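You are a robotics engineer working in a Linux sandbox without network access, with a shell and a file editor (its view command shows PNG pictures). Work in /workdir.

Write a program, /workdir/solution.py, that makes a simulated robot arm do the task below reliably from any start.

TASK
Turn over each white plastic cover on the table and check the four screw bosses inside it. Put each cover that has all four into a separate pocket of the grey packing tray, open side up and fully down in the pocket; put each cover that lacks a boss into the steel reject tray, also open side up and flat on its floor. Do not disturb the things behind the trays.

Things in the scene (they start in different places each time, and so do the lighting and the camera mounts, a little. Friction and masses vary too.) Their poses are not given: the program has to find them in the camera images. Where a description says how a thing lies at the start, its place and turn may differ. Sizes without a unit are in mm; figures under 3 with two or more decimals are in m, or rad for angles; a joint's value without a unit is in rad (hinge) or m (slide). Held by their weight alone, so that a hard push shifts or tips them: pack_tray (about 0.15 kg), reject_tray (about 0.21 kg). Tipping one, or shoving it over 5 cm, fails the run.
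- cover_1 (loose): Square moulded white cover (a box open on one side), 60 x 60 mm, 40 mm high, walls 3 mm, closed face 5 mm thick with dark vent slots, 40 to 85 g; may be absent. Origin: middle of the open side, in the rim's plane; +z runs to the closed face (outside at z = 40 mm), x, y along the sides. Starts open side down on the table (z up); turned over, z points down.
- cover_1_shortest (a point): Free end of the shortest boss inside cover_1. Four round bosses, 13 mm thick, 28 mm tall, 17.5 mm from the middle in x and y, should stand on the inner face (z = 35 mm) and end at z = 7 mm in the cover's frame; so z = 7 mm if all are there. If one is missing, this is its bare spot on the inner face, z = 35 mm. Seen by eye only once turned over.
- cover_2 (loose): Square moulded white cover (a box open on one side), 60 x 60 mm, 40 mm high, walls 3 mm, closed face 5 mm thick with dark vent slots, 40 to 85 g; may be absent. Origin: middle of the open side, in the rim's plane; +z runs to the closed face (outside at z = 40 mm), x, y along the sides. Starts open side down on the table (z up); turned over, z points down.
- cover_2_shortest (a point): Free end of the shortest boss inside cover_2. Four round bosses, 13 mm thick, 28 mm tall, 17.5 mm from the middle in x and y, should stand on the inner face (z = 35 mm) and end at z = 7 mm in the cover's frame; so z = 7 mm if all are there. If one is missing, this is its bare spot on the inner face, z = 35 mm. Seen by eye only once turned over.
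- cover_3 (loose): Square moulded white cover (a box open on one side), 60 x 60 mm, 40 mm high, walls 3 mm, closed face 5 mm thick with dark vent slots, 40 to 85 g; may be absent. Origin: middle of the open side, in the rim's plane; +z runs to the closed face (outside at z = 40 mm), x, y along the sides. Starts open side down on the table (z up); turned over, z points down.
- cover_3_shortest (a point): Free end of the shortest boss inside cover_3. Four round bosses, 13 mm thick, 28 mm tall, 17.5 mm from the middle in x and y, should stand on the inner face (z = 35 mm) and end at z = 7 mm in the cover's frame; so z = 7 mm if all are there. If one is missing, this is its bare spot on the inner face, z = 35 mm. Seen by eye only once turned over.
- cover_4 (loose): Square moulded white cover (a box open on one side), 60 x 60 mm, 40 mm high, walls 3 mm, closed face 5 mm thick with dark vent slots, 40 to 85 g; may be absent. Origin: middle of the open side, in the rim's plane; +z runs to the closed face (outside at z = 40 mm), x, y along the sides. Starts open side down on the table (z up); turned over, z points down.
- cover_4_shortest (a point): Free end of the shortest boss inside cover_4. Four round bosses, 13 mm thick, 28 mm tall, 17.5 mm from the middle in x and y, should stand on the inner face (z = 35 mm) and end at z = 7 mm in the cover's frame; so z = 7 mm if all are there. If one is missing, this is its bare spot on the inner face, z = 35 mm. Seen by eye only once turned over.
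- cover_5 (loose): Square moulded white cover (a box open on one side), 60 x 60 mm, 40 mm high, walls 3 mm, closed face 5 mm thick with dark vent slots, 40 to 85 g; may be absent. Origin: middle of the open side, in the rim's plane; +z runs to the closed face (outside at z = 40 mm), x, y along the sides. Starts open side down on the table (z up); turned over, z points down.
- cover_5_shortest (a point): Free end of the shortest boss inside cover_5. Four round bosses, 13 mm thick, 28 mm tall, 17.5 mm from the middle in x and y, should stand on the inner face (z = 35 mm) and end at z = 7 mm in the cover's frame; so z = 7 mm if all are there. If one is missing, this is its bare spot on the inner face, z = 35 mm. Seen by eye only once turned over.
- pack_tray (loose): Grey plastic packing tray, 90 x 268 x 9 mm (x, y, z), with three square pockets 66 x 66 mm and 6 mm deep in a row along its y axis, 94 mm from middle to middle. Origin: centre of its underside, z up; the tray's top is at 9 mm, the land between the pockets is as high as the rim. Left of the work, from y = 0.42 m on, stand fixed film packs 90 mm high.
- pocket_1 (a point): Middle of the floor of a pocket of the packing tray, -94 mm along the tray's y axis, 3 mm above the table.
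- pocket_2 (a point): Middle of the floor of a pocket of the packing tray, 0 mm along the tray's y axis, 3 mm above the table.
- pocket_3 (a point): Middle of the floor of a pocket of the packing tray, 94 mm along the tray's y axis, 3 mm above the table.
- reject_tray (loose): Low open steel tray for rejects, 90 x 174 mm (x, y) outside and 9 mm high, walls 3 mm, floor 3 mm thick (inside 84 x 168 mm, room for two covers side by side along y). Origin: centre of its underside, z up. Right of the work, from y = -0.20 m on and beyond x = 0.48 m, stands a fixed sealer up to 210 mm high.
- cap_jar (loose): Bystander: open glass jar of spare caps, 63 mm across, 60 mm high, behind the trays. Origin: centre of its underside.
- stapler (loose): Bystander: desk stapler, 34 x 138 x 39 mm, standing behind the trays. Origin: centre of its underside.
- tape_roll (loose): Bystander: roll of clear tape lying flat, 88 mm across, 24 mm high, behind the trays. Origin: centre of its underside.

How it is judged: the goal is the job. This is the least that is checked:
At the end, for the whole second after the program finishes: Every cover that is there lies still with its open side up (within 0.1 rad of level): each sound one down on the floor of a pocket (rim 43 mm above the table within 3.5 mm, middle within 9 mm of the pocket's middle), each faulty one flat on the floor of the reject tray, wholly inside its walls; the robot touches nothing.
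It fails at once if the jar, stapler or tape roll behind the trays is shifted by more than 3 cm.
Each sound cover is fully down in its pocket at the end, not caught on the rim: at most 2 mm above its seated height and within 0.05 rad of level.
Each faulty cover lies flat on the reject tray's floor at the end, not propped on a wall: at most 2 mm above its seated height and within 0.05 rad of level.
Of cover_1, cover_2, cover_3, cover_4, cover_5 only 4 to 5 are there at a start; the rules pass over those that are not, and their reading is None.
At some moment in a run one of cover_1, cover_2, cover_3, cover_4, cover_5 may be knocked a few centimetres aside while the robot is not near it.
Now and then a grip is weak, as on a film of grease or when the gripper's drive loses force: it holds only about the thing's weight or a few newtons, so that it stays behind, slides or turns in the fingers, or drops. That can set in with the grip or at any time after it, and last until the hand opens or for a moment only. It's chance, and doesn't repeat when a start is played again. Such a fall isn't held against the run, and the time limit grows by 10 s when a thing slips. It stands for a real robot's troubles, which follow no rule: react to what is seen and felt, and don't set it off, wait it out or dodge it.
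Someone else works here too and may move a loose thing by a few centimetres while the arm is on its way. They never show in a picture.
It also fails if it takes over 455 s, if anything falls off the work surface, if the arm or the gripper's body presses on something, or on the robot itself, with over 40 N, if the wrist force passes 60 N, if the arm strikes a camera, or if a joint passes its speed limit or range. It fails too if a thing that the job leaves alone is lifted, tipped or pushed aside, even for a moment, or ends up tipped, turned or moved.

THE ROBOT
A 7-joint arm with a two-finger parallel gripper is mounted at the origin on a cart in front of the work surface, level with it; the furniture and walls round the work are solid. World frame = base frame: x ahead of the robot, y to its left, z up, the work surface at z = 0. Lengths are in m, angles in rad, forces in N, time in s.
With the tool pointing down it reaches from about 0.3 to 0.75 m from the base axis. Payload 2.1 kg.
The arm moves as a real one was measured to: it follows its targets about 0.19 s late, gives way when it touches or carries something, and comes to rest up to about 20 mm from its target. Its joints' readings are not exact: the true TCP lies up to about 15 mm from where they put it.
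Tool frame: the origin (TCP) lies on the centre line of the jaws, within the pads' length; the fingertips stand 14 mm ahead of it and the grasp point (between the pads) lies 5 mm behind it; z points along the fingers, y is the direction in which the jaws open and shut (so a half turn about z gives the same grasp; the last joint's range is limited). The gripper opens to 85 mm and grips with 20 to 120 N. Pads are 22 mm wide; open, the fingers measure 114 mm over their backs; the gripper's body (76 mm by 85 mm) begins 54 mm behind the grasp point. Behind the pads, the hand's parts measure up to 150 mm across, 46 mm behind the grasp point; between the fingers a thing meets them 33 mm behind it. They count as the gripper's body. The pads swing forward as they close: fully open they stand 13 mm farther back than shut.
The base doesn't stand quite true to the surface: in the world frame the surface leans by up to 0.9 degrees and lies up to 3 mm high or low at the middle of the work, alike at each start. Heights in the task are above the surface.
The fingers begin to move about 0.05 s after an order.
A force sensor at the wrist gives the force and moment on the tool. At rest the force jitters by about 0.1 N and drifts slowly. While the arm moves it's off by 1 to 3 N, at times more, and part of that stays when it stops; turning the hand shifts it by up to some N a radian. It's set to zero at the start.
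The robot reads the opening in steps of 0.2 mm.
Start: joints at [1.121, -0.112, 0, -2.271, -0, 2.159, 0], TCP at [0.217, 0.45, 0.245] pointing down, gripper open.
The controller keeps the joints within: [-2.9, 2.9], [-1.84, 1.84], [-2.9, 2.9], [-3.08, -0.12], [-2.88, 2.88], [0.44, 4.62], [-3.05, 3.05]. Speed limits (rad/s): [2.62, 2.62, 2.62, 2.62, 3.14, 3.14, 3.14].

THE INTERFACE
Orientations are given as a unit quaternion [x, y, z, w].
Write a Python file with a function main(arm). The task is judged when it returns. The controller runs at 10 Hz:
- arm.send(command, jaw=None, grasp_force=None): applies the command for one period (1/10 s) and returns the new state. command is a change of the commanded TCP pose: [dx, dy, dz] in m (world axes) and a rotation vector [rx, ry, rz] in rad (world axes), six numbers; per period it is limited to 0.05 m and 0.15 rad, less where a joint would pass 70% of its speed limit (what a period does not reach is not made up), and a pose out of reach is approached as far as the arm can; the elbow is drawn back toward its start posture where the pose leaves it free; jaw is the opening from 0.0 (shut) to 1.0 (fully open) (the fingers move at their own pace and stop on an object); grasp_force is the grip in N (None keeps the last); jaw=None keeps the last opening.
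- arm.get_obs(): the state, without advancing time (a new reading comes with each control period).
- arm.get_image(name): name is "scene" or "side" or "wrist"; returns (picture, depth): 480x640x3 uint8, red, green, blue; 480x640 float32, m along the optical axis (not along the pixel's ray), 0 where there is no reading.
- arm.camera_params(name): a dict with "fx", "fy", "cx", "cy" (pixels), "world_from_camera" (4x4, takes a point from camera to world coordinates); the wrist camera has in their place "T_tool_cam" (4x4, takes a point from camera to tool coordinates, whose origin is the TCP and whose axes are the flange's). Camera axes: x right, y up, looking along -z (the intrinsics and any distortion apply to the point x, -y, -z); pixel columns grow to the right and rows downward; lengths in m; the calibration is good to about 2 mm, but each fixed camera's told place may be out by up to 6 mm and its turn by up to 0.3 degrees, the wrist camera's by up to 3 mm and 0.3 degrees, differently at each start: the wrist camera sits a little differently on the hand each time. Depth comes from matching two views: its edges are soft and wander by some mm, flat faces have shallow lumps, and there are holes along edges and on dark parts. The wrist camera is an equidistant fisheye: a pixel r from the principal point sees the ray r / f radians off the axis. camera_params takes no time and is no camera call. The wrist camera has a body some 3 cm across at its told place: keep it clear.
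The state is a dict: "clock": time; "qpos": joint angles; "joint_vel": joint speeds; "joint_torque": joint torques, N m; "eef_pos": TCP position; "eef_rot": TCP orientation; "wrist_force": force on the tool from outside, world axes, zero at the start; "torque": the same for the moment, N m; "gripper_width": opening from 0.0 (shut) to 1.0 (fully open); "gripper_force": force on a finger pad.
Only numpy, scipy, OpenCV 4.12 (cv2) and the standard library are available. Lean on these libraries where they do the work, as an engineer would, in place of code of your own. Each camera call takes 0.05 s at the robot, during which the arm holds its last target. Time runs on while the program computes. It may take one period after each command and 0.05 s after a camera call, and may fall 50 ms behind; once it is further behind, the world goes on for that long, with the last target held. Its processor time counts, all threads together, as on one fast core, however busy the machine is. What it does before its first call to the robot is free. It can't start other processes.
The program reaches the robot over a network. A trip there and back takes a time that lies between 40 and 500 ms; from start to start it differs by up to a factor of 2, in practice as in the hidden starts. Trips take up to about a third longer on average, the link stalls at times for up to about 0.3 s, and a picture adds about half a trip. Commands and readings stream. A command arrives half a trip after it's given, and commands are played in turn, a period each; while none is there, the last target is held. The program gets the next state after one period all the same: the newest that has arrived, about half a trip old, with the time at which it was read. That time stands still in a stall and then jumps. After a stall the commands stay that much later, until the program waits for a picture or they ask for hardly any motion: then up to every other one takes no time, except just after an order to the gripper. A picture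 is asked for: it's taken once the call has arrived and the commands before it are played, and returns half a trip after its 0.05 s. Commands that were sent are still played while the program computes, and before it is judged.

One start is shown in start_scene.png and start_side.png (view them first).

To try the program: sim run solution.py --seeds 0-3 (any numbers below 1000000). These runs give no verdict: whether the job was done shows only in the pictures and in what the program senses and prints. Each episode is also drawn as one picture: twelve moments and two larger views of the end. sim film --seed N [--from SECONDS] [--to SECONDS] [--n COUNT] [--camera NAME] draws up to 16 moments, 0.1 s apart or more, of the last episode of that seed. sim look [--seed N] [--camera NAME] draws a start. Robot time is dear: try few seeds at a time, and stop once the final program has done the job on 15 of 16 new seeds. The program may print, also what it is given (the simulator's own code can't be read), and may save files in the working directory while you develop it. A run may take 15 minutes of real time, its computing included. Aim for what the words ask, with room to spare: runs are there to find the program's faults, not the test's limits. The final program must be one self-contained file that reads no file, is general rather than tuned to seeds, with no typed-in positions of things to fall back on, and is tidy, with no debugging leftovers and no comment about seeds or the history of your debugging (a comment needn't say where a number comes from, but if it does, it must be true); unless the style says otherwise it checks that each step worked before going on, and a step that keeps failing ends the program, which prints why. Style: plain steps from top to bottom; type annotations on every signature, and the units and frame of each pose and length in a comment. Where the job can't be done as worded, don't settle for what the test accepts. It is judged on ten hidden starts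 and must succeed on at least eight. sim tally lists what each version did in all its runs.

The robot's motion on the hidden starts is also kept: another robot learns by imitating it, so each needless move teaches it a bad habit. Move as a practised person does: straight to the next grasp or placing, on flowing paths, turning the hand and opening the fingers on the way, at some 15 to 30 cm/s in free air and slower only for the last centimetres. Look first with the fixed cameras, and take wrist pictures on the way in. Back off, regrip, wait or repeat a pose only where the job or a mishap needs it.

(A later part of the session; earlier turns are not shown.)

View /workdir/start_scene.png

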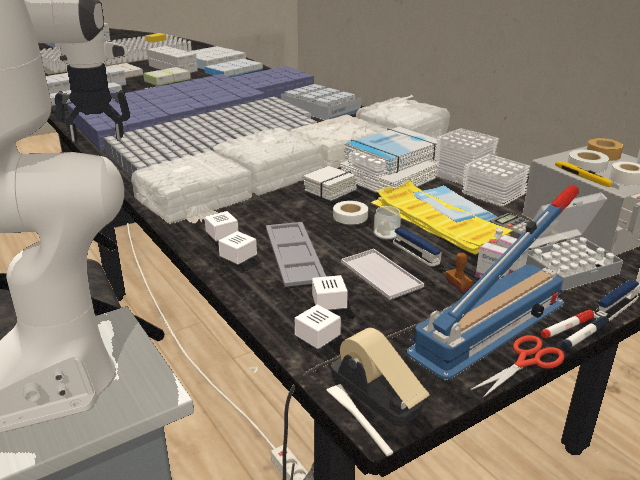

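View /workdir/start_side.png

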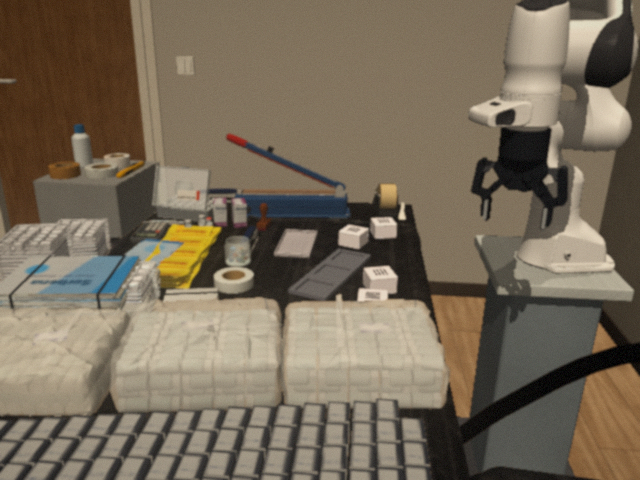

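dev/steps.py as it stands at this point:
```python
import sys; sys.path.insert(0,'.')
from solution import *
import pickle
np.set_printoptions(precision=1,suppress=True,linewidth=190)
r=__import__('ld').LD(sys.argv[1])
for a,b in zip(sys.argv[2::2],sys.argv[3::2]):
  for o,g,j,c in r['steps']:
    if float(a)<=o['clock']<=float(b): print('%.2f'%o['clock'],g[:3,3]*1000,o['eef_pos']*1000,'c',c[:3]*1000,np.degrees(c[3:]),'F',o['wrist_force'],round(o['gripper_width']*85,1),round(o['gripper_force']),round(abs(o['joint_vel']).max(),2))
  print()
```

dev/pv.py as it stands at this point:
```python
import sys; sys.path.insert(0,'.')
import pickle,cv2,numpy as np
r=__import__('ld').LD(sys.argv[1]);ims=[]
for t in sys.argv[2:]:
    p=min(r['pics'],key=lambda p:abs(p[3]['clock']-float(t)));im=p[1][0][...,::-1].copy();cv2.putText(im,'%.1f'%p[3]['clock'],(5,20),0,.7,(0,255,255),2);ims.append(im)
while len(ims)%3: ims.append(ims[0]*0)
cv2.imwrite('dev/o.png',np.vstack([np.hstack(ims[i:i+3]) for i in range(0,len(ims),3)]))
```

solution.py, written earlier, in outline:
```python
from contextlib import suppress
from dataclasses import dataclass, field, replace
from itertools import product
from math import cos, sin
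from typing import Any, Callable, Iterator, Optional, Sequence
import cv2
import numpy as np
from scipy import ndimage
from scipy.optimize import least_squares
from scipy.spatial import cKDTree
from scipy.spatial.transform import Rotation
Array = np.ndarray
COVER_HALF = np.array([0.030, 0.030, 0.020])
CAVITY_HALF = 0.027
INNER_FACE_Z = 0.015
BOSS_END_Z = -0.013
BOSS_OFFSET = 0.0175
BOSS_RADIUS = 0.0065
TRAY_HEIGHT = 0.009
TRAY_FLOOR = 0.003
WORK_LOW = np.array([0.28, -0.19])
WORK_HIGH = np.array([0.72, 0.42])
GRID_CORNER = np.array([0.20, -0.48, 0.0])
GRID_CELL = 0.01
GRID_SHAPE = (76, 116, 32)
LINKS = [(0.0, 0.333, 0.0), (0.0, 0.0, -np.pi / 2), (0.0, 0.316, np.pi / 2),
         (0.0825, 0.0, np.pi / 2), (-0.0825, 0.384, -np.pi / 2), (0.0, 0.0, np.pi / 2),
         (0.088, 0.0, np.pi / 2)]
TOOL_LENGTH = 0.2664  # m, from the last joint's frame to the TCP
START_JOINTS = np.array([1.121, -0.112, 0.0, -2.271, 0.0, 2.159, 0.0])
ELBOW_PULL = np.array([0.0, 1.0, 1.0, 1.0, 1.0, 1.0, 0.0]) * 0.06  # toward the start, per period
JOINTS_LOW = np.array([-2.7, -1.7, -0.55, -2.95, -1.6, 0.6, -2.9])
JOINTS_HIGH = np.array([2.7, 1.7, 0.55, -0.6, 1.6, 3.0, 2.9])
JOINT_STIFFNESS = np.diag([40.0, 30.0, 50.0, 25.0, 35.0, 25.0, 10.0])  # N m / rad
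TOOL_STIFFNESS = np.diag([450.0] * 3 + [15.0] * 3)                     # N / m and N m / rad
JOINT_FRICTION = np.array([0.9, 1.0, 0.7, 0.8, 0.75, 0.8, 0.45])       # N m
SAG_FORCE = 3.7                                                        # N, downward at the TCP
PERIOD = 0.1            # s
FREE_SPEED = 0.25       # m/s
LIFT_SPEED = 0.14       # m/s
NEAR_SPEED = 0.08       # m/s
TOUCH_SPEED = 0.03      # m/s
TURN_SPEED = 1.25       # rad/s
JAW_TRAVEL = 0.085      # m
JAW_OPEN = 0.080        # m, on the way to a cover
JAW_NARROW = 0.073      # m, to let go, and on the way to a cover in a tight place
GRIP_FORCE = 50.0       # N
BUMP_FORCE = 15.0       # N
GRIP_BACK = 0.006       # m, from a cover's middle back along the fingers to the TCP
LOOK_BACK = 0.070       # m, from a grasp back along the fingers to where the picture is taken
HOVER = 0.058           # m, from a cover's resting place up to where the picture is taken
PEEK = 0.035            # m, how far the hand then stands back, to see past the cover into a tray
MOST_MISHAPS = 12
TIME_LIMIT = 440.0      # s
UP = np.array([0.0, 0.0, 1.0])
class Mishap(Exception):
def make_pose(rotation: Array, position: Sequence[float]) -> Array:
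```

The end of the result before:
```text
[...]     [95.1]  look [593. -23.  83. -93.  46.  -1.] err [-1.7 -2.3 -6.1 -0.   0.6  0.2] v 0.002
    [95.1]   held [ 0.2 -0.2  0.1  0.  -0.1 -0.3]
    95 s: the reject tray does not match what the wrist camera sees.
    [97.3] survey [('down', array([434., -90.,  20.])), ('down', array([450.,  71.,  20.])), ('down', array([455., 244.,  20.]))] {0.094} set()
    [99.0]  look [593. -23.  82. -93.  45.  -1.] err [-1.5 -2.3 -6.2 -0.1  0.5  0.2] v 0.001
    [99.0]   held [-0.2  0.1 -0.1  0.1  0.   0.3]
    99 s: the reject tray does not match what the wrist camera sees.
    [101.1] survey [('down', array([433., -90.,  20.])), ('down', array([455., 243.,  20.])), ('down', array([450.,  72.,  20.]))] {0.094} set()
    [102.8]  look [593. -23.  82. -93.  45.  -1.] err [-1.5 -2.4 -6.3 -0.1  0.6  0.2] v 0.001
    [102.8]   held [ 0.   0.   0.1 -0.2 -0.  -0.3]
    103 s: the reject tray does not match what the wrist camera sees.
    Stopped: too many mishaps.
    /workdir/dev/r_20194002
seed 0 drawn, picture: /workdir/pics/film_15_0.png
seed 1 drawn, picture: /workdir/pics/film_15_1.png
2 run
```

```bash
cd /workdir; python3 dev/steps.py dev/r_20266790 7.2 9.2 34 38.6 84.6 91 | cut -c1-170; python3 dev/pv.py dev/r_20266790 33.9 84.5 129; cp dev/o.png dev/o1.png;  python3 dev/pv.py dev/r_20194002 23.2 53.1 57; python3 -c "
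import cv2,numpy as np
cv2.imwrite('dev/o.png',np.vstack([cv2.imread('dev/o1.png'),cv2.imread('dev/o.png')]))"
```

View /workdir/dev/o.png

```text
7.23 [469.1 340.5  31.4] [468.9 342.8  31.2] c [-0.  0. -0.] [ 0. -0. -0.] F [-3.5 -1.7  1.9] 66.3 0 0.03
7.33 [469.1 340.5  31.4] [469.9 342.7  31.7] c [-0.  0. -0.] [ 0. -0. -0.] F [-3.  -2.2  1.9] 58.9 56 0.04
7.44 [469.1 340.5  31.4] [469.8 342.4  31.5] c [-0.  0. -0.] [ 0. -0. -0.] F [-3.4 -2.1  1.5] 58.9 56 0.02
7.54 [469.1 340.5  31.4] [469.5 342.5  31.5] c [-0.7 -0.7  3.1] [-0.1 -0.   0. ] F [-3.  -2.   1.6] 58.9 56 0.03
7.63 [469.1 340.6  32.2] [469.2 342.5  31.5] c [-2.6 -2.4  9.9] [-0.1  0.8  0.4] F [-3.1 -2.2  1.7] 59.7 5 0.03
7.68 [469.  340.6  35.4] [469.2 342.6  31.5] c [-0.1  0.   7. ] [-0. -0. -0.] F [-3.2 -2.2  1.7] 59.7 5 0.03
7.83 [468.9 340.7  42.4] [469.  342.6  31.5] c [-0.2  0.1 10.8] [-0. -0. -0.] F [-3.  -2.   1.5] 59.7 5 0.02
7.94 [468.8 340.8  53.2] [469.  342.6  31.5] c [-0.3  0.1 13.2] [-0. -0. -0.] F [-3.2 -1.9  1.5] 59.7 5 0.03
8.04 [468.6 340.9  66.4] [468.9 342.5  31.8] c [-0.2 -0.4 13.6] [-0.1 -0.2 -0.1] F [-3.2 -1.9  1.2] 59.7 5 0.05
8.13 [468.5 340.6  80.1] [469.2 342.6  32.7] c [ 0.8 -3.4 12. ] [-0.8 -0.8 -0.2] F [-3.6 -2.3  0.9] 59.7 4 0.04
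8.21 [469.1 337.8  92.3] [470.1 342.8  35.1] c [ 3.3 -4.3  5.8] [-2.  -3.5 -0.9] F [-4.3 -1.8  1.3] 59.7 4 0.08
8.32 [470.9 330.1 101.6] [470.9 343.5  42.8] c [  3.5 -14.    5.6] [-2.5 -3.4 -1.2] F [-3.8 -2.7  1.1] 59.7 3 0.17
8.39 [474.5 316.1 107.2] [471.4 344.1  51.3] c [  4.9 -19.3   2.5] [-3.6 -4.5 -1.6] F [-3.6 -2.4  1.8] 59.5 5 0.22
8.48 [479.4 296.9 109.7] [472.5 344.7  64.1] c [  5.6 -22.1   0.8] [-4.1 -4.9 -2. ] F [-3.9 -2.5  2.4] 50.3 0 0.27
8.65 [485.1 274.9 110.4] [477.3 342.3  87.8] c [0. 0. 0.] [0.1 0.  0. ] F [-3.3 -3.8  0.9] 24.2 0 0.36
8.73 [485.1 274.9 110.4] [479.7 337.   96.6] c [-0. -0.  0.] [0.1 0.  0. ] F [-2.  -1.4  2.8] 10.9 0 0.42
8.84 [485.1 274.9 110.4] [484.6 324.9 103.5] c [-0. -0.  0.] [0.1 0.  0. ] F [-4.  -1.1  1. ] 0.0 0 0.62
8.94 [485.1 274.9 110.4] [490.7 306.9 105.8] c [-0. -0.  0.] [0.1 0.  0. ] F [-5.1 -2.5  1.2] 1.4 0 0.81
9.03 [485.1 274.9 110.4] [492.5 291.4 107.5] c [-0. -0.  0.] [0.1 0.  0. ] F [-3.9 -3.5  3.4] 14.4 0 0.56
9.13 [485.1 274.9 110.4] [488.5 284.1 110.2] c [-0. -0.  0.] [0.1 0.  0. ] F [-3.9 -2.4  1.9] 29.5 0 0.31

34.17 [538.  209.6  84.2] [538.4 210.1  79. ] c [-2.5 -1.8  1.8] [ 0.3 -0.2  0.2] F [-1.  -0.9 -2.6] 59.1 55 0.0
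34.26 [537.8 208.9  84. ] [538.5 209.9  79. ] c [-1.5 -3.3  2.5] [ 0.4 -0.2  0. ] F [-0.9 -1.  -2.6] 59.1 55 0.0
34.33 [537.2 205.9  83.3] [538.5 209.7  79. ] c [-1.1 -7.  -1.6] [ 0.3 -0.1 -0.1] F [-0.8 -0.8 -2.8] 59.1 55 0.0
34.39 [535.9 199.2  81.8] [538.6 209.7  79. ] c [ -0.  -12.3  -2.8] [ 0.4 -0.2  0. ] F [-0.8 -0.9 -2.6] 59.1 55 0.0
34.58 [534.1 189.6  79.1] [538.6 209.3  79.1] c [ -1.3 -10.1  -3.9] [-0.2 -0.4  0.6] F [-1.1 -0.9 -2.6] 59.1 55 0.05
34.67 [532.3 180.   75.1] [539.4 208.8  79.5] c [-1.3 -6.7 -5.5] [ 0.2 -0.1  0. ] F [-0.8 -0.4 -2.4] 59.1 55 0.05
34.76 [531.  173.3  69.6] [540.2 208.2  80.1] c [  0.5  -2.  -12.6] [-0.6 -0.2 -0.6] F [-0.3 -0.6 -2.2] 59.1 55 0.02
34.86 [530.5 170.3  62.8] [540.9 207.   80.3] c [-1.9  1.7 -7.4] [-0.1 -0.6 -1. ] F [-0.7  0.5 -2.2] 59.1 55 0.11
34.93 [530.5 169.6  55.7] [541.5 204.   79.4] c [ 1.1  2.1 -5.9] [-0.2 -0.1 -0.4] F [-0.9  0.5 -2.9] 59.1 55 0.23
35.05 [530.6 169.5  49.8] [542.2 194.4  76.3] c [ 1.3  0.6 -3.7] [-0.1  0.  -0.1] F [-0.4 -0.6 -2.9] 59.1 55 0.36
35.16 [530.6 169.5  46.1] [541.4 183.6  71.9] c [ 0.7  0.1 -1.5] [0.1 0.2 0.2] F [ 0.3 -1.7 -2.6] 59.1 55 0.36
35.28 [530.7 169.5  44.5] [538.8 173.9  64.8] c [ 0.3 -0.3 -0.2] [0.2 0.4 0.4] F [-1.2 -1.2 -1.7] 59.1 55 0.21
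35.39 [530.7 169.5  44.1] [535.6 169.7  57.6] c [ 0.2 -0.4  0.2] [0.2 0.4 0.5] F [-0.7 -1.2 -2.7] 59.1 55 0.15
35.47 [530.7 169.5  44.1] [533.8 169.   53.7] c [ 0.  -0.2  0.1] [0.1 0.2 0.2] F [-1.9 -1.8 -2.5] 59.1 55 0.08
35.58 [530.7 169.5  44.1] [532.5 169.6  48.6] c [-0.1 -0.1 -0. ] [ 0. -0.  0.] F [-0.1 -1.3 -2.7] 59.1 55 0.07
35.68 [530.7 169.5  44.1] [531.7 170.   45.1] c [-0.1 -0.1 -0. ] [ 0. -0.  0.] F [-0.6 -0.8 -2.9] 59.1 55 0.05
35.78 [530.7 169.5  44.1] [531.3 169.9  43. ] c [-0.1 -0.1 -0. ] [ 0. -0.  0.] F [-0.6 -0.6 -3. ] 59.1 55 0.02
35.88 [530.7 169.5  44.1] [531.2 169.7  42.3] c [-0.1 -0.1 -0. ] [ 0. -0.  0.] F [-1.3 -0.9 -2.5] 59.1 55 0.01
35.98 [530.7 169.5  44.1] [531.4 169.6  42.3] c [-0.  -0.  -0.2] [ 0. -0.  0.] F [-1.  -0.9 -2.4] 59.1 55 0.02
36.08 [530.7 169.5  43.9] [531.6 169.4  42.4] c [ 0.2  0.1 -0.7] [-0.  0. -0.] F [-1.  -0.7 -2.2] 59.1 55 0.03
36.18 [530.7 169.5  43.3] [531.7 169.4  42.5] c [ 0.6  0.2 -1.5] [-0.  0. -0.] F [-1.  -0.8 -2.3] 59.1 55 0.03
36.26 [530.7 169.5  41.8] [531.8 169.5  42.6] c [ 0.4  0.2 -2.4] [-0.1 -0.1 -0.1] F [-1.  -0.7 -2.5] 59.1 55 0.03
36.35 [530.7 169.5  39.4] [531.8 169.7  42.7] c [-0.1  0.1 -2.9] [-0.1 -0.2 -0.2] F [-1.1 -1.  -2.4] 59.1 55 0.03
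36.48 [530.8 169.5  36.6] [531.8 170.   42.9] c [-0.1  0.1 -2.9] [-0.1 -0.2 -0.2] F [-0.8 -0.7 -2.5] 59.1 55 0.03
36.58 [530.8 169.5  33.8] [531.9 170.1  43. ] c [-0.   0.1 -2.4] [-0.1 -0.1 -0.1] F [-0.9 -0.6 -2.3] 59.1 55 0.03
36.68 [530.9 169.5  31.4] [531.8 170.2  42.6] c [ 0.  -0.  -1.5] [0. 0. 0.] F [-0.9 -0.7 -2.5] 59.1 55 0.02
36.78 [530.9 169.5  30. ] [531.7 170.1  41.3] c [ 0.1 -0.1 -0.6] [0.1 0.1 0.1] F [-1.  -0.4 -2.3] 59.1 55 0.03
36.88 [530.9 169.5  29.3] [531.5 170.   39.2] c [ 0.1 -0.1 -0.1] [0.1 0.2 0.2] F [-1.1 -0.9 -2.3] 59.1 55 0.05
36.98 [530.9 169.5  29.1] [531.6 169.8  38.7] c [ 0.1 -0.2  0.1] [0.1 0.2 0.2] F [-0.9 -0.6  0.4] 59.1 55 0.04
37.08 [530.9 169.5  29.1] [531.5 169.9  38.6] c [-0.1 -0.   0. ] [ 0. -0.  0.] F [-0.3  0.   1.8] 59.1 55 0.03
37.18 [530.9 169.5  29.1] [531.5 169.9  38.5] c [-0.1 -0.   0. ] [ 0. -0.  0.] F [-0.1  0.3  2.7] 59.1 55 0.03
37.28 [530.9 169.5  29.1] [531.4 170.   38.5] c [ 0.   0.  -0.2] [-0.  0. -0.] F [-0.   0.3  2.8] 59.1 55 0.02
37.38 [530.9 169.5  28.9] [531.4 170.   38.5] c [ 0.2  0.1 -0.6] [-0.  0. -0.] F [-0.   0.2  3. ] 59.1 55 0.01
37.45 [530.9 169.5  28.4] [531.4 170.   38.5] c [ 0. -0. -1.] [-0. -0.  0.] F [-0.1  0.3  2.8] 59.1 55 0.02
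37.52 [530.9 169.5  27.4] [531.5 170.   38.4] c [ 0.  -0.  -1.1] [-0. -0. -0.] F [-0.1  0.3  3. ] 59.1 55 0.02
37.67 [530.9 169.5  26.3] [531.5 170.   38.5] c [ 0.  -0.  -0.8] [0. 0. 0.] F [-0.2  0.2  2.9] 59.1 55 0.01
37.77 [530.9 169.5  25.5] [531.5 170.   38.4] c [ 0.  -0.  -0.3] [-0. -0.  0.] F [-0.3  0.2  2.9] 59.1 55 0.01
37.84 [530.9 169.5  25.2] [531.5 170.   38.4] c [-0.  -0.  -0.1] [ 0. -0.  0.] F [-0.1  0.4  3.3] 59.1 55 0.02
37.96 [530.9 169.5  25.1] [531.5 170.   38.4] c [-0. -0.  0.] [ 0. -0.  0.] F [-0.1  0.4  3.9] 59.1 55 0.02
38.06 [530.9 169.5  25.1] [531.5 170.   38.3] c [-0. -0.  0.] [ 0. -0.  0.] F [-0.3  0.7  4.4] 59.1 56 0.01
38.18 [530.9 169.5  25.1] [531.5 170.1  38.3] c [-1.5 -0.3  3.4] [ 0.   0.1 -0.1] F [-0.4  0.5  5. ] 59.1 56 0.01
38.28 [530.9 169.5  25.9] [531.5 170.1  38.3] c [-4.9 -1.2  9.7] [-0.2  0.4 -0.2] F [-0.3  0.6  5. ] 59.1 56 0.01
38.37 [530.9 169.5  29.1] [531.4 170.1  38.3] c [-1.7 -0.8  7. ] [ 0.  -0.1  0.2] F [-0.1  0.4  5.1] 59.1 56 0.01
38.48 [530.8 169.5  36.1] [531.4 170.1  38.3] c [-0.1 -0.2 10.8] [-0.2 -0.1  0.2] F [-0.1  0.6  5. ] 59.1 56 0.01
38.57 [530.6 169.5  46.9] [531.4 170.1  38.3] c [-0.  -0.2 13.3] [-0.2 -0.1  0.3] F [-0.   0.6  5. ] 59.1 56 0.01

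84.83 [568.8 292.2  84.1] [570.9 293.2  81.3] c [-2.7 -2.1  3.2] [ 0.4 -0.1  0.1] F [-0.9 -0.3 -2. ] 58.9 58 0.0
84.92 [568.7 291.5  83.9] [570.9 293.1  81.3] c [-1.1 -3.2  0.5] [ 0.3 -0.1 -0. ] F [-0.7 -0.5 -1.9] 58.9 58 0.0
85.03 [568.  288.4  83.1] [570.9 293.   81.3] c [-0.4 -7.5 -2.1] [ 0.8  0.1 -0.3] F [-0.8 -0.7 -2. ] 58.9 58 0.0
85.12 [566.7 282.4  81.1] [570.9 293.   81.3] c [-1.  -8.8 -3.7] [ 0.8 -0.1 -0.4] F [-0.8 -0.6 -2. ] 58.9 58 0.0
85.19 [565.1 274.8  77.5] [570.9 293.   81.3] c [-1.5 -6.5 -5.4] [ 0.4 -0.3 -0.2] F [-1.  -0.5 -2.1] 58.9 58 0.02
85.32 [563.7 268.2  72.2] [570.9 292.6  81.4] c [-1.  -3.4 -6.9] [ 0.1 -0.4 -0.5] F [-1.2 -0.4 -2.3] 58.9 58 0.04
85.41 [563.  264.5  65.4] [571.6 291.6  81.1] c [  1.   -0.1 -12.6] [-0.7 -0.4 -0.6] F [-1.1  0.2 -1.8] 58.9 58 0.12
85.49 [562.9 263.4  58.2] [572.7 288.9  79.8] c [ 0.1  1.  -6.1] [-0.3 -0.2 -0. ] F [-0.8 -0.3 -2. ] 58.9 58 0.27
85.61 [563.  263.2  52. ] [574.  281.8  76.5] c [ 0.5  1.5 -4. ] [-0.3 -0.1  0.1] F [-0.3  0.3 -0.5] 58.9 58 0.41
85.70 [563.  263.2  47.9] [573.9 275.1  72.6] c [ 0.1  1.  -1.8] [-0.2 -0.   0.2] F [-0.3 -0.2 -1.5] 58.9 58 0.4
85.81 [563.  263.2  45.9] [572.7 268.3  66.4] c [ 0.3 -0.1 -0.4] [0.1 0.2 0.3] F [-0.8 -1.2 -1.4] 58.9 58 0.25
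85.90 [563.1 263.2  45.4] [570.9 264.7  59.9] c [ 0.1 -0.2  0.1] [0.1 0.2 0.3] F [-0.2 -0.3 -2.9] 58.9 58 0.19
86.02 [563.1 263.2  45.4] [568.1 262.9  53.3] c [ 0.1 -0.2  0.1] [0.1 0.2 0.3] F [-0.5 -0.7 -2.2] 58.9 58 0.08
86.13 [563.1 263.2  45.4] [566.9 263.1  49.2] c [ 0.1 -0.2  0.1] [0.1 0.2 0.3] F [-0.8 -0.4 -2.9] 58.9 58 0.04
86.14 [563.1 263.2  45.4] [566.8 263.2  49. ] c [ 0.1 -0.2  0.1] [0.1 0.2 0.3] F [-0.4 -0.3 -3. ] 58.9 58 0.04
86.14 [563.1 263.2  45.4] [566.8 263.2  49. ] c [-0.1 -0.  -0. ] [ 0. -0.  0.] F [-0.4 -0.3 -3. ] 58.9 58 0.04
86.41 [563.1 263.2  45.4] [565.2 265.1  45.9] c [-0. -0. -0.] [ 0. -0.  0.] F [-0.7 -0.2 -2.1] 58.9 58 0.01
86.46 [563.1 263.2  45.4] [565.3 265.1  45.9] c [-5.7 -3.7  4.4] [ 0.6 -0.3 -0.9] F [-0.7 -0.3 -2. ] 58.9 58 0.01
86.58 [563.1 263.2  45.4] [565.6 264.8  46. ] c [-0.2  0.4 -0. ] [-0.1  0.1  0.3] F [-0.5 -0.4 -2.2] 58.9 58 0.01
86.65 [563.1 263.2  45.4] [565.7 264.6  46. ] c [ 0.1 -0.1 -0.1] [0.1 0.1 0.2] F [-0.7 -0.5 -2.2] 58.9 58 0.0
86.80 [563.1 263.2  45.4] [565.8 264.5  46. ] c [ 0.1 -0.1 -0.1] [0.  0.1 0.1] F [-0.9 -0.4 -2.1] 58.9 58 0.01
86.93 [563.1 263.2  45.4] [565.9 264.5  46. ] c [ 0.   0.  -0.1] [-0.  0.  0.] F [-0.7 -0.4 -1.9] 58.9 58 0.01
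87.01 [563.1 263.2  45.4] [565.9 264.5  46. ] c [ 0.   0.  -0.1] [-0.  0.  0.] F [-0.7 -0.5 -2.1] 58.9 58 0.02
87.13 [563.1 263.2  45.4] [566.1 264.8  45.3] c [ 0.   0.  -0.1] [-0.  0.  0.] F [-0.7  0.1 -1.8] 58.9 58 0.07
87.22 [563.1 263.2  45.4] [566.  264.1  44.4] c [ 0.   0.  -0.1] [-0.  0.  0.] F [-0.9 -0.3 -2.2] 58.9 58 0.05
87.33 [563.1 263.2  45.4] [565.7 263.3  43.6] c [ 0.   0.  -0.1] [-0.  0.  0.] F [-0.9 -0.2 -2.2] 58.9 58 0.02
87.43 [563.1 263.2  45.4] [565.4 263.1  43.4] c [-5.9 -1.2  5.9] [-1.   1.2 -0.3] F [-1.1 -0.4 -2.4] 58.9 58 0.01
87.53 [563.1 263.2  45.4] [565.3 263.2  43.4] c [ 0.1  0.  -0.2] [ 0. -0.  0.] F [-1.1 -0.5 -2.2] 58.9 58 0.01
87.60 [563.1 263.2  45.4] [565.2 263.3  43.4] c [ 0.1  0.  -0.2] [ 0. -0.  0.] F [-0.8 -0.5 -2.3] 58.9 58 0.01
87.70 [563.1 263.2  45.4] [565.2 263.4  43.5] c [ 0.1  0.  -0.1] [ 0. -0.  0.] F [-0.8 -0.4 -2.1] 58.9 58 0.01
87.76 [563.1 263.2  45.4] [565.1 263.4  43.5] c [ 0.1  0.  -0.1] [ 0. -0.  0.] F [-0.8 -0.3 -2.2] 58.9 58 0.01
87.93 [563.1 263.2  45.4] [565.1 263.4  43.5] c [ 0.1  0.  -0.1] [ 0. -0.  0.] F [-0.9 -0.5 -2.1] 58.9 58 0.01
88.03 [563.1 263.2  45.4] [564.9 263.7  43.7] c [ 0.1  0.  -0.1] [ 0. -0.  0.] F [-1.  -0.5 -2.4] 58.9 58 0.02
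88.11 [563.1 263.2  45.4] [564.5 264.2  44.1] c [ 0.1  0.  -0.1] [ 0. -0.  0.] F [-0.5 -0.6 -2.2] 58.9 58 0.02
88.22 [563.1 263.2  45.4] [564.2 265.   44.6] c [ 0.1  0.  -0.1] [ 0. -0.  0.] F [-0.5 -0.3 -2.3] 58.9 58 0.02
88.30 [563.1 263.2  45.4] [564.2 265.2  44.7] c [-1.1 -2.4  1.8] [-0.1  0.6 -0.1] F [-0.6 -0.3 -2.2] 58.9 58 0.01
88.43 [563.1 263.2  45.4] [564.2 265.2  44.8] c [-0.1  0.2 -0.1] [-0.1 -0.   0. ] F [-0.7 -0.3 -2.2] 58.9 58 0.01
88.53 [563.1 263.2  45.4] [564.2 265.   44.8] c [-0.1  0.2 -0.1] [-0. -0.  0.] F [-0.9 -0.2 -2.1] 58.9 58 0.01
88.62 [563.1 263.2  45.4] [564.3 264.9  44.9] c [-0.1  0.2 -0.1] [-0. -0.  0.] F [-0.8 -0.3 -2.3] 58.9 58 0.01
88.70 [563.1 263.2  45.4] [564.3 264.8  44.9] c [ 0.   0.  -0.1] [ 0. -0.  0.] F [-0.8 -0.2 -2.3] 58.9 58 0.01
88.81 [563.1 263.2  45.4] [564.3 264.8  44.9] c [ 0.   0.  -0.1] [ 0. -0.  0.] F [-0.7 -0.4 -2.2] 58.9 58 0.01
88.93 [563.1 263.2  45.4] [563.6 264.1  45.1] c [ 0.   0.  -0.1] [ 0. -0.  0.] F [-1.5 -0.1 -2.1] 58.9 58 0.05
88.99 [563.1 263.2  45.4] [563.3 263.4  45.3] c [ 0.   0.  -0.1] [ 0. -0.  0.] F [-1.  -0.3 -1.8] 58.9 58 0.03
89.08 [563.1 263.2  45.4] [563.3 262.7  45.5] c [ 0.   0.  -0.1] [ 0. -0.  0.] F [-1.  -0.3 -1.9] 58.9 58 0.01
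89.17 [563.1 263.2  45.4] [563.3 262.6  45.5] c [ 0.3  0.1 -0.8] [ 0. -0.  0.] F [-0.8 -0.3 -1.9] 58.9 58 0.0
89.30 [563.1 263.2  45.2] [563.2 262.8  45.6] c [ 1.3  0.5 -3. ] [ 0.  -0.2  0. ] F [-0.8 -0.5 -1.9] 58.9 58 0.01
89.41 [563.1 263.2  44.6] [563.1 263.   45.6] c [ 2.8  1.1 -6.1] [ 0.1 -0.5 -0. ] F [-0.8 -0.2 -2. ] 58.9 58 0.01
89.53 [563.1 263.2  43.1] [563.  263.2  45.7] c [ 1.1  0.7 -2.8] [ 0.  -0.3 -0.3] F [-0.9 -0.2 -2. ] 58.9 58 0.01
89.62 [563.1 263.2  40.7] [563.  263.2  45.7] c [ 0.9  0.7 -2.9] [-0.1 -0.2 -0.4] F [-0.6 -0.3 -2. ] 58.9 58 0.0
89.72 [563.2 263.2  37.9] [563.  263.1  45.7] c [ 0.7  0.6 -3. ] [-0.1 -0.2 -0.4] F [-0.6 -0.1 -2.2] 58.9 58 0.0
89.83 [563.2 263.2  35.1] [562.6 262.7  45.3] c [-0.   0.  -2.4] [-0.1 -0.2 -0.3] F [-0.5 -0.1 -2.1] 58.9 58 0.02
89.88 [563.3 263.2  32.7] [562.3 262.5  45. ] c [ 0.1 -0.1 -1.5] [ 0.  0. -0.] F [-0.7 -0.6 -1.8] 58.9 58 0.02
90.02 [563.3 263.2  31.2] [561.5 262.   43.4] c [ 0.  -0.  -0.7] [-0. -0.  0.] F [-0.8  0.1 -1.8] 58.9 58 0.03
90.08 [563.3 263.2  30.6] [560.9 261.5  42. ] c [-0.   0.1 -0.2] [-0. -0.  0.] F [-1.  0. -2.] 58.9 58 0.04
90.23 [563.3 263.2  30.4] [560.3 260.6  40.1] c [-0.1  0.1  0. ] [-0.  0.  0.] F [-1.1  0.2  0.7] 58.9 58 0.03
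90.33 [563.3 263.2  30.4] [560.2 260.6  40. ] c [-0.   0.1  0. ] [-0.  0.  0.] F [-0.8  0.3  1.2] 58.9 58 0.01
90.42 [563.3 263.2  30.4] [560.2 260.6  40. ] c [-0.   0.1  0. ] [-0.  0.  0.] F [-0.8  0.5  1.5] 58.9 58 0.0
90.53 [563.3 263.2  30.4] [560.2 260.6  40. ] c [-0.   0.1 -0.2] [-0. -0.  0.] F [-0.7  0.4  1.4] 58.9 58 0.0
90.62 [563.3 263.2  30.2] [560.2 260.6  40. ] c [-0.   0.  -0.6] [-0.  -0.  -0.1] F [-0.8  0.3  1.4] 58.9 58 0.0
90.72 [563.3 263.2  29.7] [560.2 260.6  40. ] c [ 0. -0. -1.] [-0. -0. -0.] F [-0.7  0.4  1.4] 58.9 58 0.0
90.81 [563.3 263.2  28.7] [560.2 260.6  39.9] c [ 0.  -0.  -1.1] [ 0.  0. -0.] F [-0.7  0.3  1.5] 58.9 58 0.0
90.93 [563.3 263.2  27.6] [560.2 260.6  39.9] c [ 0.  -0.  -0.8] [ 0.  0. -0.] F [-0.6  0.3  1.4] 58.9 58 0.0
91.00 [563.3 263.2  26.8] [560.1 260.6  39.9] c [-0.   0.  -0.3] [-0. -0.  0.] F [-0.5  0.3  1.6] 58.9 58 0.0
```

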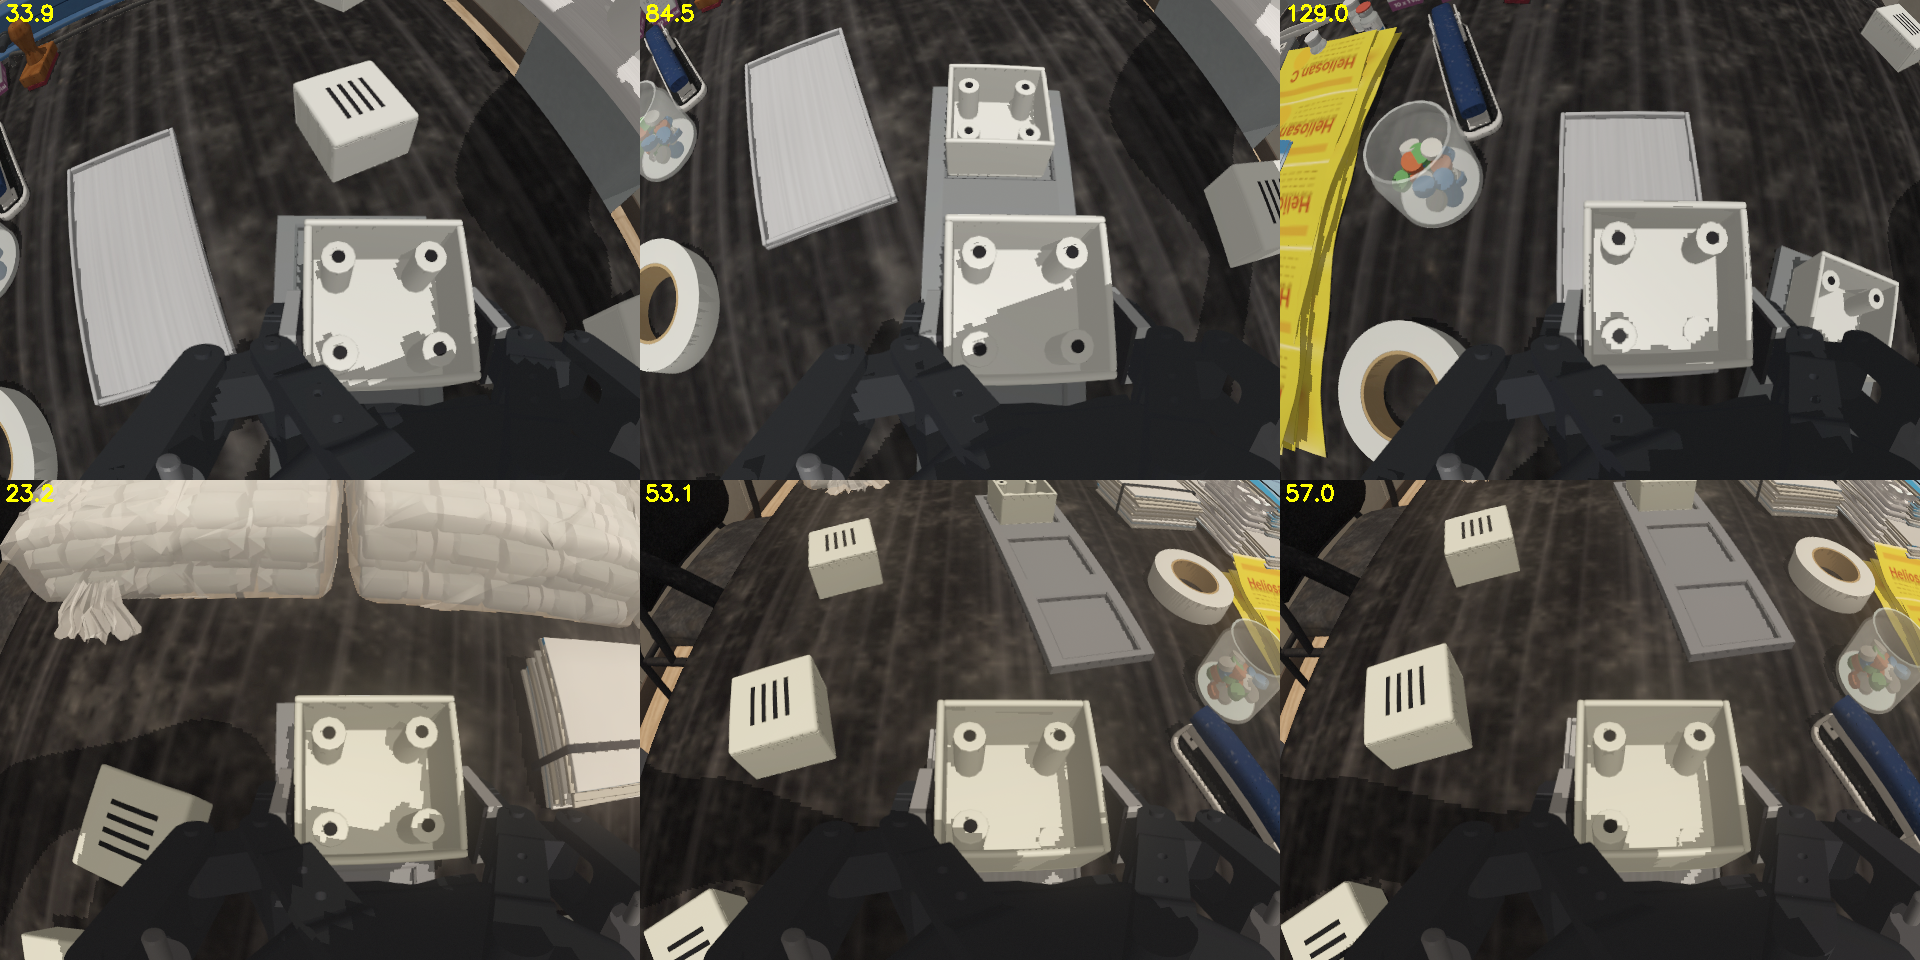

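```bash
cd /workdir; cat > dev/cal.py <<'E'
import sys; sys.path.insert(0,'.')
from solution import *
import pickle,glob,ld
np.set_printoptions(precision=2,suppress=True,linewidth=190)
D=[]
def add(seed,ims,par,o):
    if abs(o['joint_vel']).max()>.04: return
    T=link_poses(o['qpos'])[7];cam=T@par['T_tool_cam'];v,L=make_view(ims,par,cam,True)
    D.append((seed,o['qpos'],par['T_tool_cam'],(L@cam)[2],o['joint_torque']))
for s,n in enumerate(('dev/r_20266790','dev/r_20194002')):
    for p in ld.LD(n)['pics']:
        if p[0]=='wrist' and not(s==1 and p[3]['clock']>60): add(s,p[1],p[2],p[3])
for s,f in enumerate(sorted(glob.glob('dev/e1_*.pkl'))):
    log,pics,sc,wp=pickle.load(open(f,'rb'))
    for ims,o,t in pics: add(s,ims,wp,o)
print(len(D))
def res(x,mode):
    out=[]
    for s,q,Tc,pl,tau in D:
        dq=x[:7]*(mode>0)+(x[22:29]*tau/20 if mode>1 else 0)
        C=link_poses(q+dq)[7]@nudged(Tc,x[10+6*s:16+6*s]);P=nudged(np.eye(4),np.r_[0,0,x[7],x[8:10],0])
        out.append(((P@C)[2]-pl)*[300,300,300,1000])
    return np.r_[np.ravel(out),x[:7]*20,x[10:22]*np.tile([300]*3+[200]*3,2),x[22:]*20]
for mode in (0,1,2):
    r=least_squares(res,np.zeros(29),args=(mode,));print(mode,r.x[:10]*1000,r.x[10:22]*1000,r.x[22:]*1000,r.fun[:4*len(D)].reshape(-1,4).std(0))
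E
OMP_NUM_THREADS=1 python3 dev/cal.py &
cat > dev/fr.py <<'E'
import sys; sys.path.insert(0,'.')
from solution import *
import pickle,glob
np.set_printoptions(precision=2,suppress=True,linewidth=190)
runs=[]
for n in sys.argv[1:]:
    st=pickle.load(open(n+'.s','rb'))[:1350];q=START_JOINTS;T=link_poses(q)[7];Q=[];Js=[];idx=[];E=[];W=[]
    for i,(o,g,j,c) in enumerate(st):
        T=nudged(T,c);q=follow(q,T);Q.append(q);Js.append(jacobian(link_poses(q)));W.append(j==0)
        if i>8 and i+1<len(st):
            o2=st[i+1][0];pic=o2['clock']-o['clock']>.45
            still=all(np.allclose(st[k][1],g) for k in range(i-3,i))
            if pic and still and abs(o2['joint_vel']).max()<.03 or (j==0 and st[i-3][2]>0 and st[i-2][2]==0):
                oo=o2 if pic else o
                idx.append(i);E.append(twist_between(T,make_pose(Rotation.from_quat(oo['eef_rot']).as_matrix(),oo['eef_pos'])))
    runs.append((np.array(Q),np.array(Js),idx,np.array(E),np.array(W)))
print([len(r[2]) for r in runs])
# all rest points are simulated together over their last 30 periods
H=30;Q=np.array([r[0][np.clip(np.arange(i-H,i+1),0,None)] for r in runs for i in r[2]]);J=np.array([r[1][np.clip(np.arange(i-H,i+1),0,None)] for r in runs for i in r[2]]);E=np.vstack([r[3] for r in runs]);W=np.array([r[4][i-4] for r in runs for i in r[2]])
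def res(x):
    f=x[:7];q=Q[:,0].copy()
    for i in range(H+1):
        Ji=J[:,i];K=JOINT_STIFFNESS+Ji.transpose(0,2,1)@np.diag([x[7]*1000]*3+[x[8]*10]*3)@Ji
        b=np.einsum('nij,nj->ni',K,Q[:,i]-q)-Ji[:,2]*(x[9]+.6*W[:,None])-x[10:17];d=np.zeros_like(q)
        for it in range(25):
            for j in range(7):
                r=b[:,j]-(K[:,j]*d).sum(1)+K[:,j,j]*d[:,j];d[:,j]=np.sign(r)*np.maximum(abs(r)-f[j],0)/K[:,j,j]
        q=q+d
    return (np.einsum('nij,nj->ni',J[:,-1],q-Q[:,-1])-E)*[1000,1000,1000,150,150,150]
x0=np.r_[JOINT_FRICTION,.45,1.5,3.7,np.zeros(7)];e=res(x0);print('now',e.mean(0),e.std(0))
for n in (10,17):
    r=least_squares(lambda x:np.r_[res(np.r_[x,x0[n:]]).ravel(),(x-x0[:n])*.5],x0[:n],loss='soft_l1',max_nfev=25);e=res(np.r_[r.x,x0[n:]]);print(r.x,e.mean(0),e.std(0))
E
OMP_NUM_THREADS=1 python3 dev/fr.py dev/r_20266790 dev/r_20194002; wait
```

```text
41
0 [ 0.    0.    0.    0.    0.    0.    0.   -5.12  7.17  4.56] [-2.86  0.14  0.61  4.24 -5.49 -4.63 -4.27  1.14  1.26 -1.64 -3.14 -5.94] [0. 0. 0. 0. 0. 0. 0.] [0.9  1.87 1.5  1.44]
1 [ -0.    10.64   1.73   4.91  11.69 -10.74  -2.8   -7.84   2.75  -7.64] [-2.68  0.28 -0.91  2.92 -0.62 -0.94 -1.88 -0.11 -0.72  1.12 -0.7   0.71] [0. 0. 0. 0. 0. 0. 0.] [0.33 0.44 0.39 0.39]
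2 [ -0.     8.2    2.17   5.93  11.23 -10.21  -2.79  -8.76   3.32  -9.04] [-2.79  0.21 -1.77  3.03 -0.31 -0.78 -1.94 -0.09 -1.63  0.99 -0.75  0.54] [-0.58 -0.8   0.92 -3.59 -9.1   8.78 -4.39] [0.31 0.4  0.37 0.37]
[34, 36]
now [-1.05 -0.9   1.92  0.22  0.29  0.09] [1.37 1.91 2.32 0.65 0.63 0.61]
[0.75 0.44 0.58 0.8  0.95 0.95 0.39 0.42 1.04 4.05] [-1.2  -0.85  0.42  0.31  0.53  0.  ] [1.74 1.67 1.39 0.93 0.56 0.53]
[ 0.51  0.39  0.56  0.88  0.72  0.85  0.31  0.23  0.5   2.42 -0.61  0.02  0.52 -0.35 -0.24 -0.32  0.03] [ 0.2   0.05  0.04 -0.04  0.05 -0.04] [1.41 1.24 1.22 0.61 0.58 0.66]
numpy/_core/_methods.py:51: RuntimeWarning: overflow encountered in reduce
  return umr_sum(a, axis, dtype, out, keepdims, initial, where)
numpy/_core/_methods.py:51: RuntimeWarning: invalid value encountered in reduce
  return umr_sum(a, axis, dtype, out, keepdims, initial, where)
/workdir/dev/fr.py:27: RuntimeWarning: overflow encountered in multiply
  r=b[:,j]-(K[:,j]*d).sum(1)+K[:,j,j]*d[:,j];d[:,j]=np.sign(r)*np.maximum(abs(r)-f[j],0)/K[:,j,j]
```

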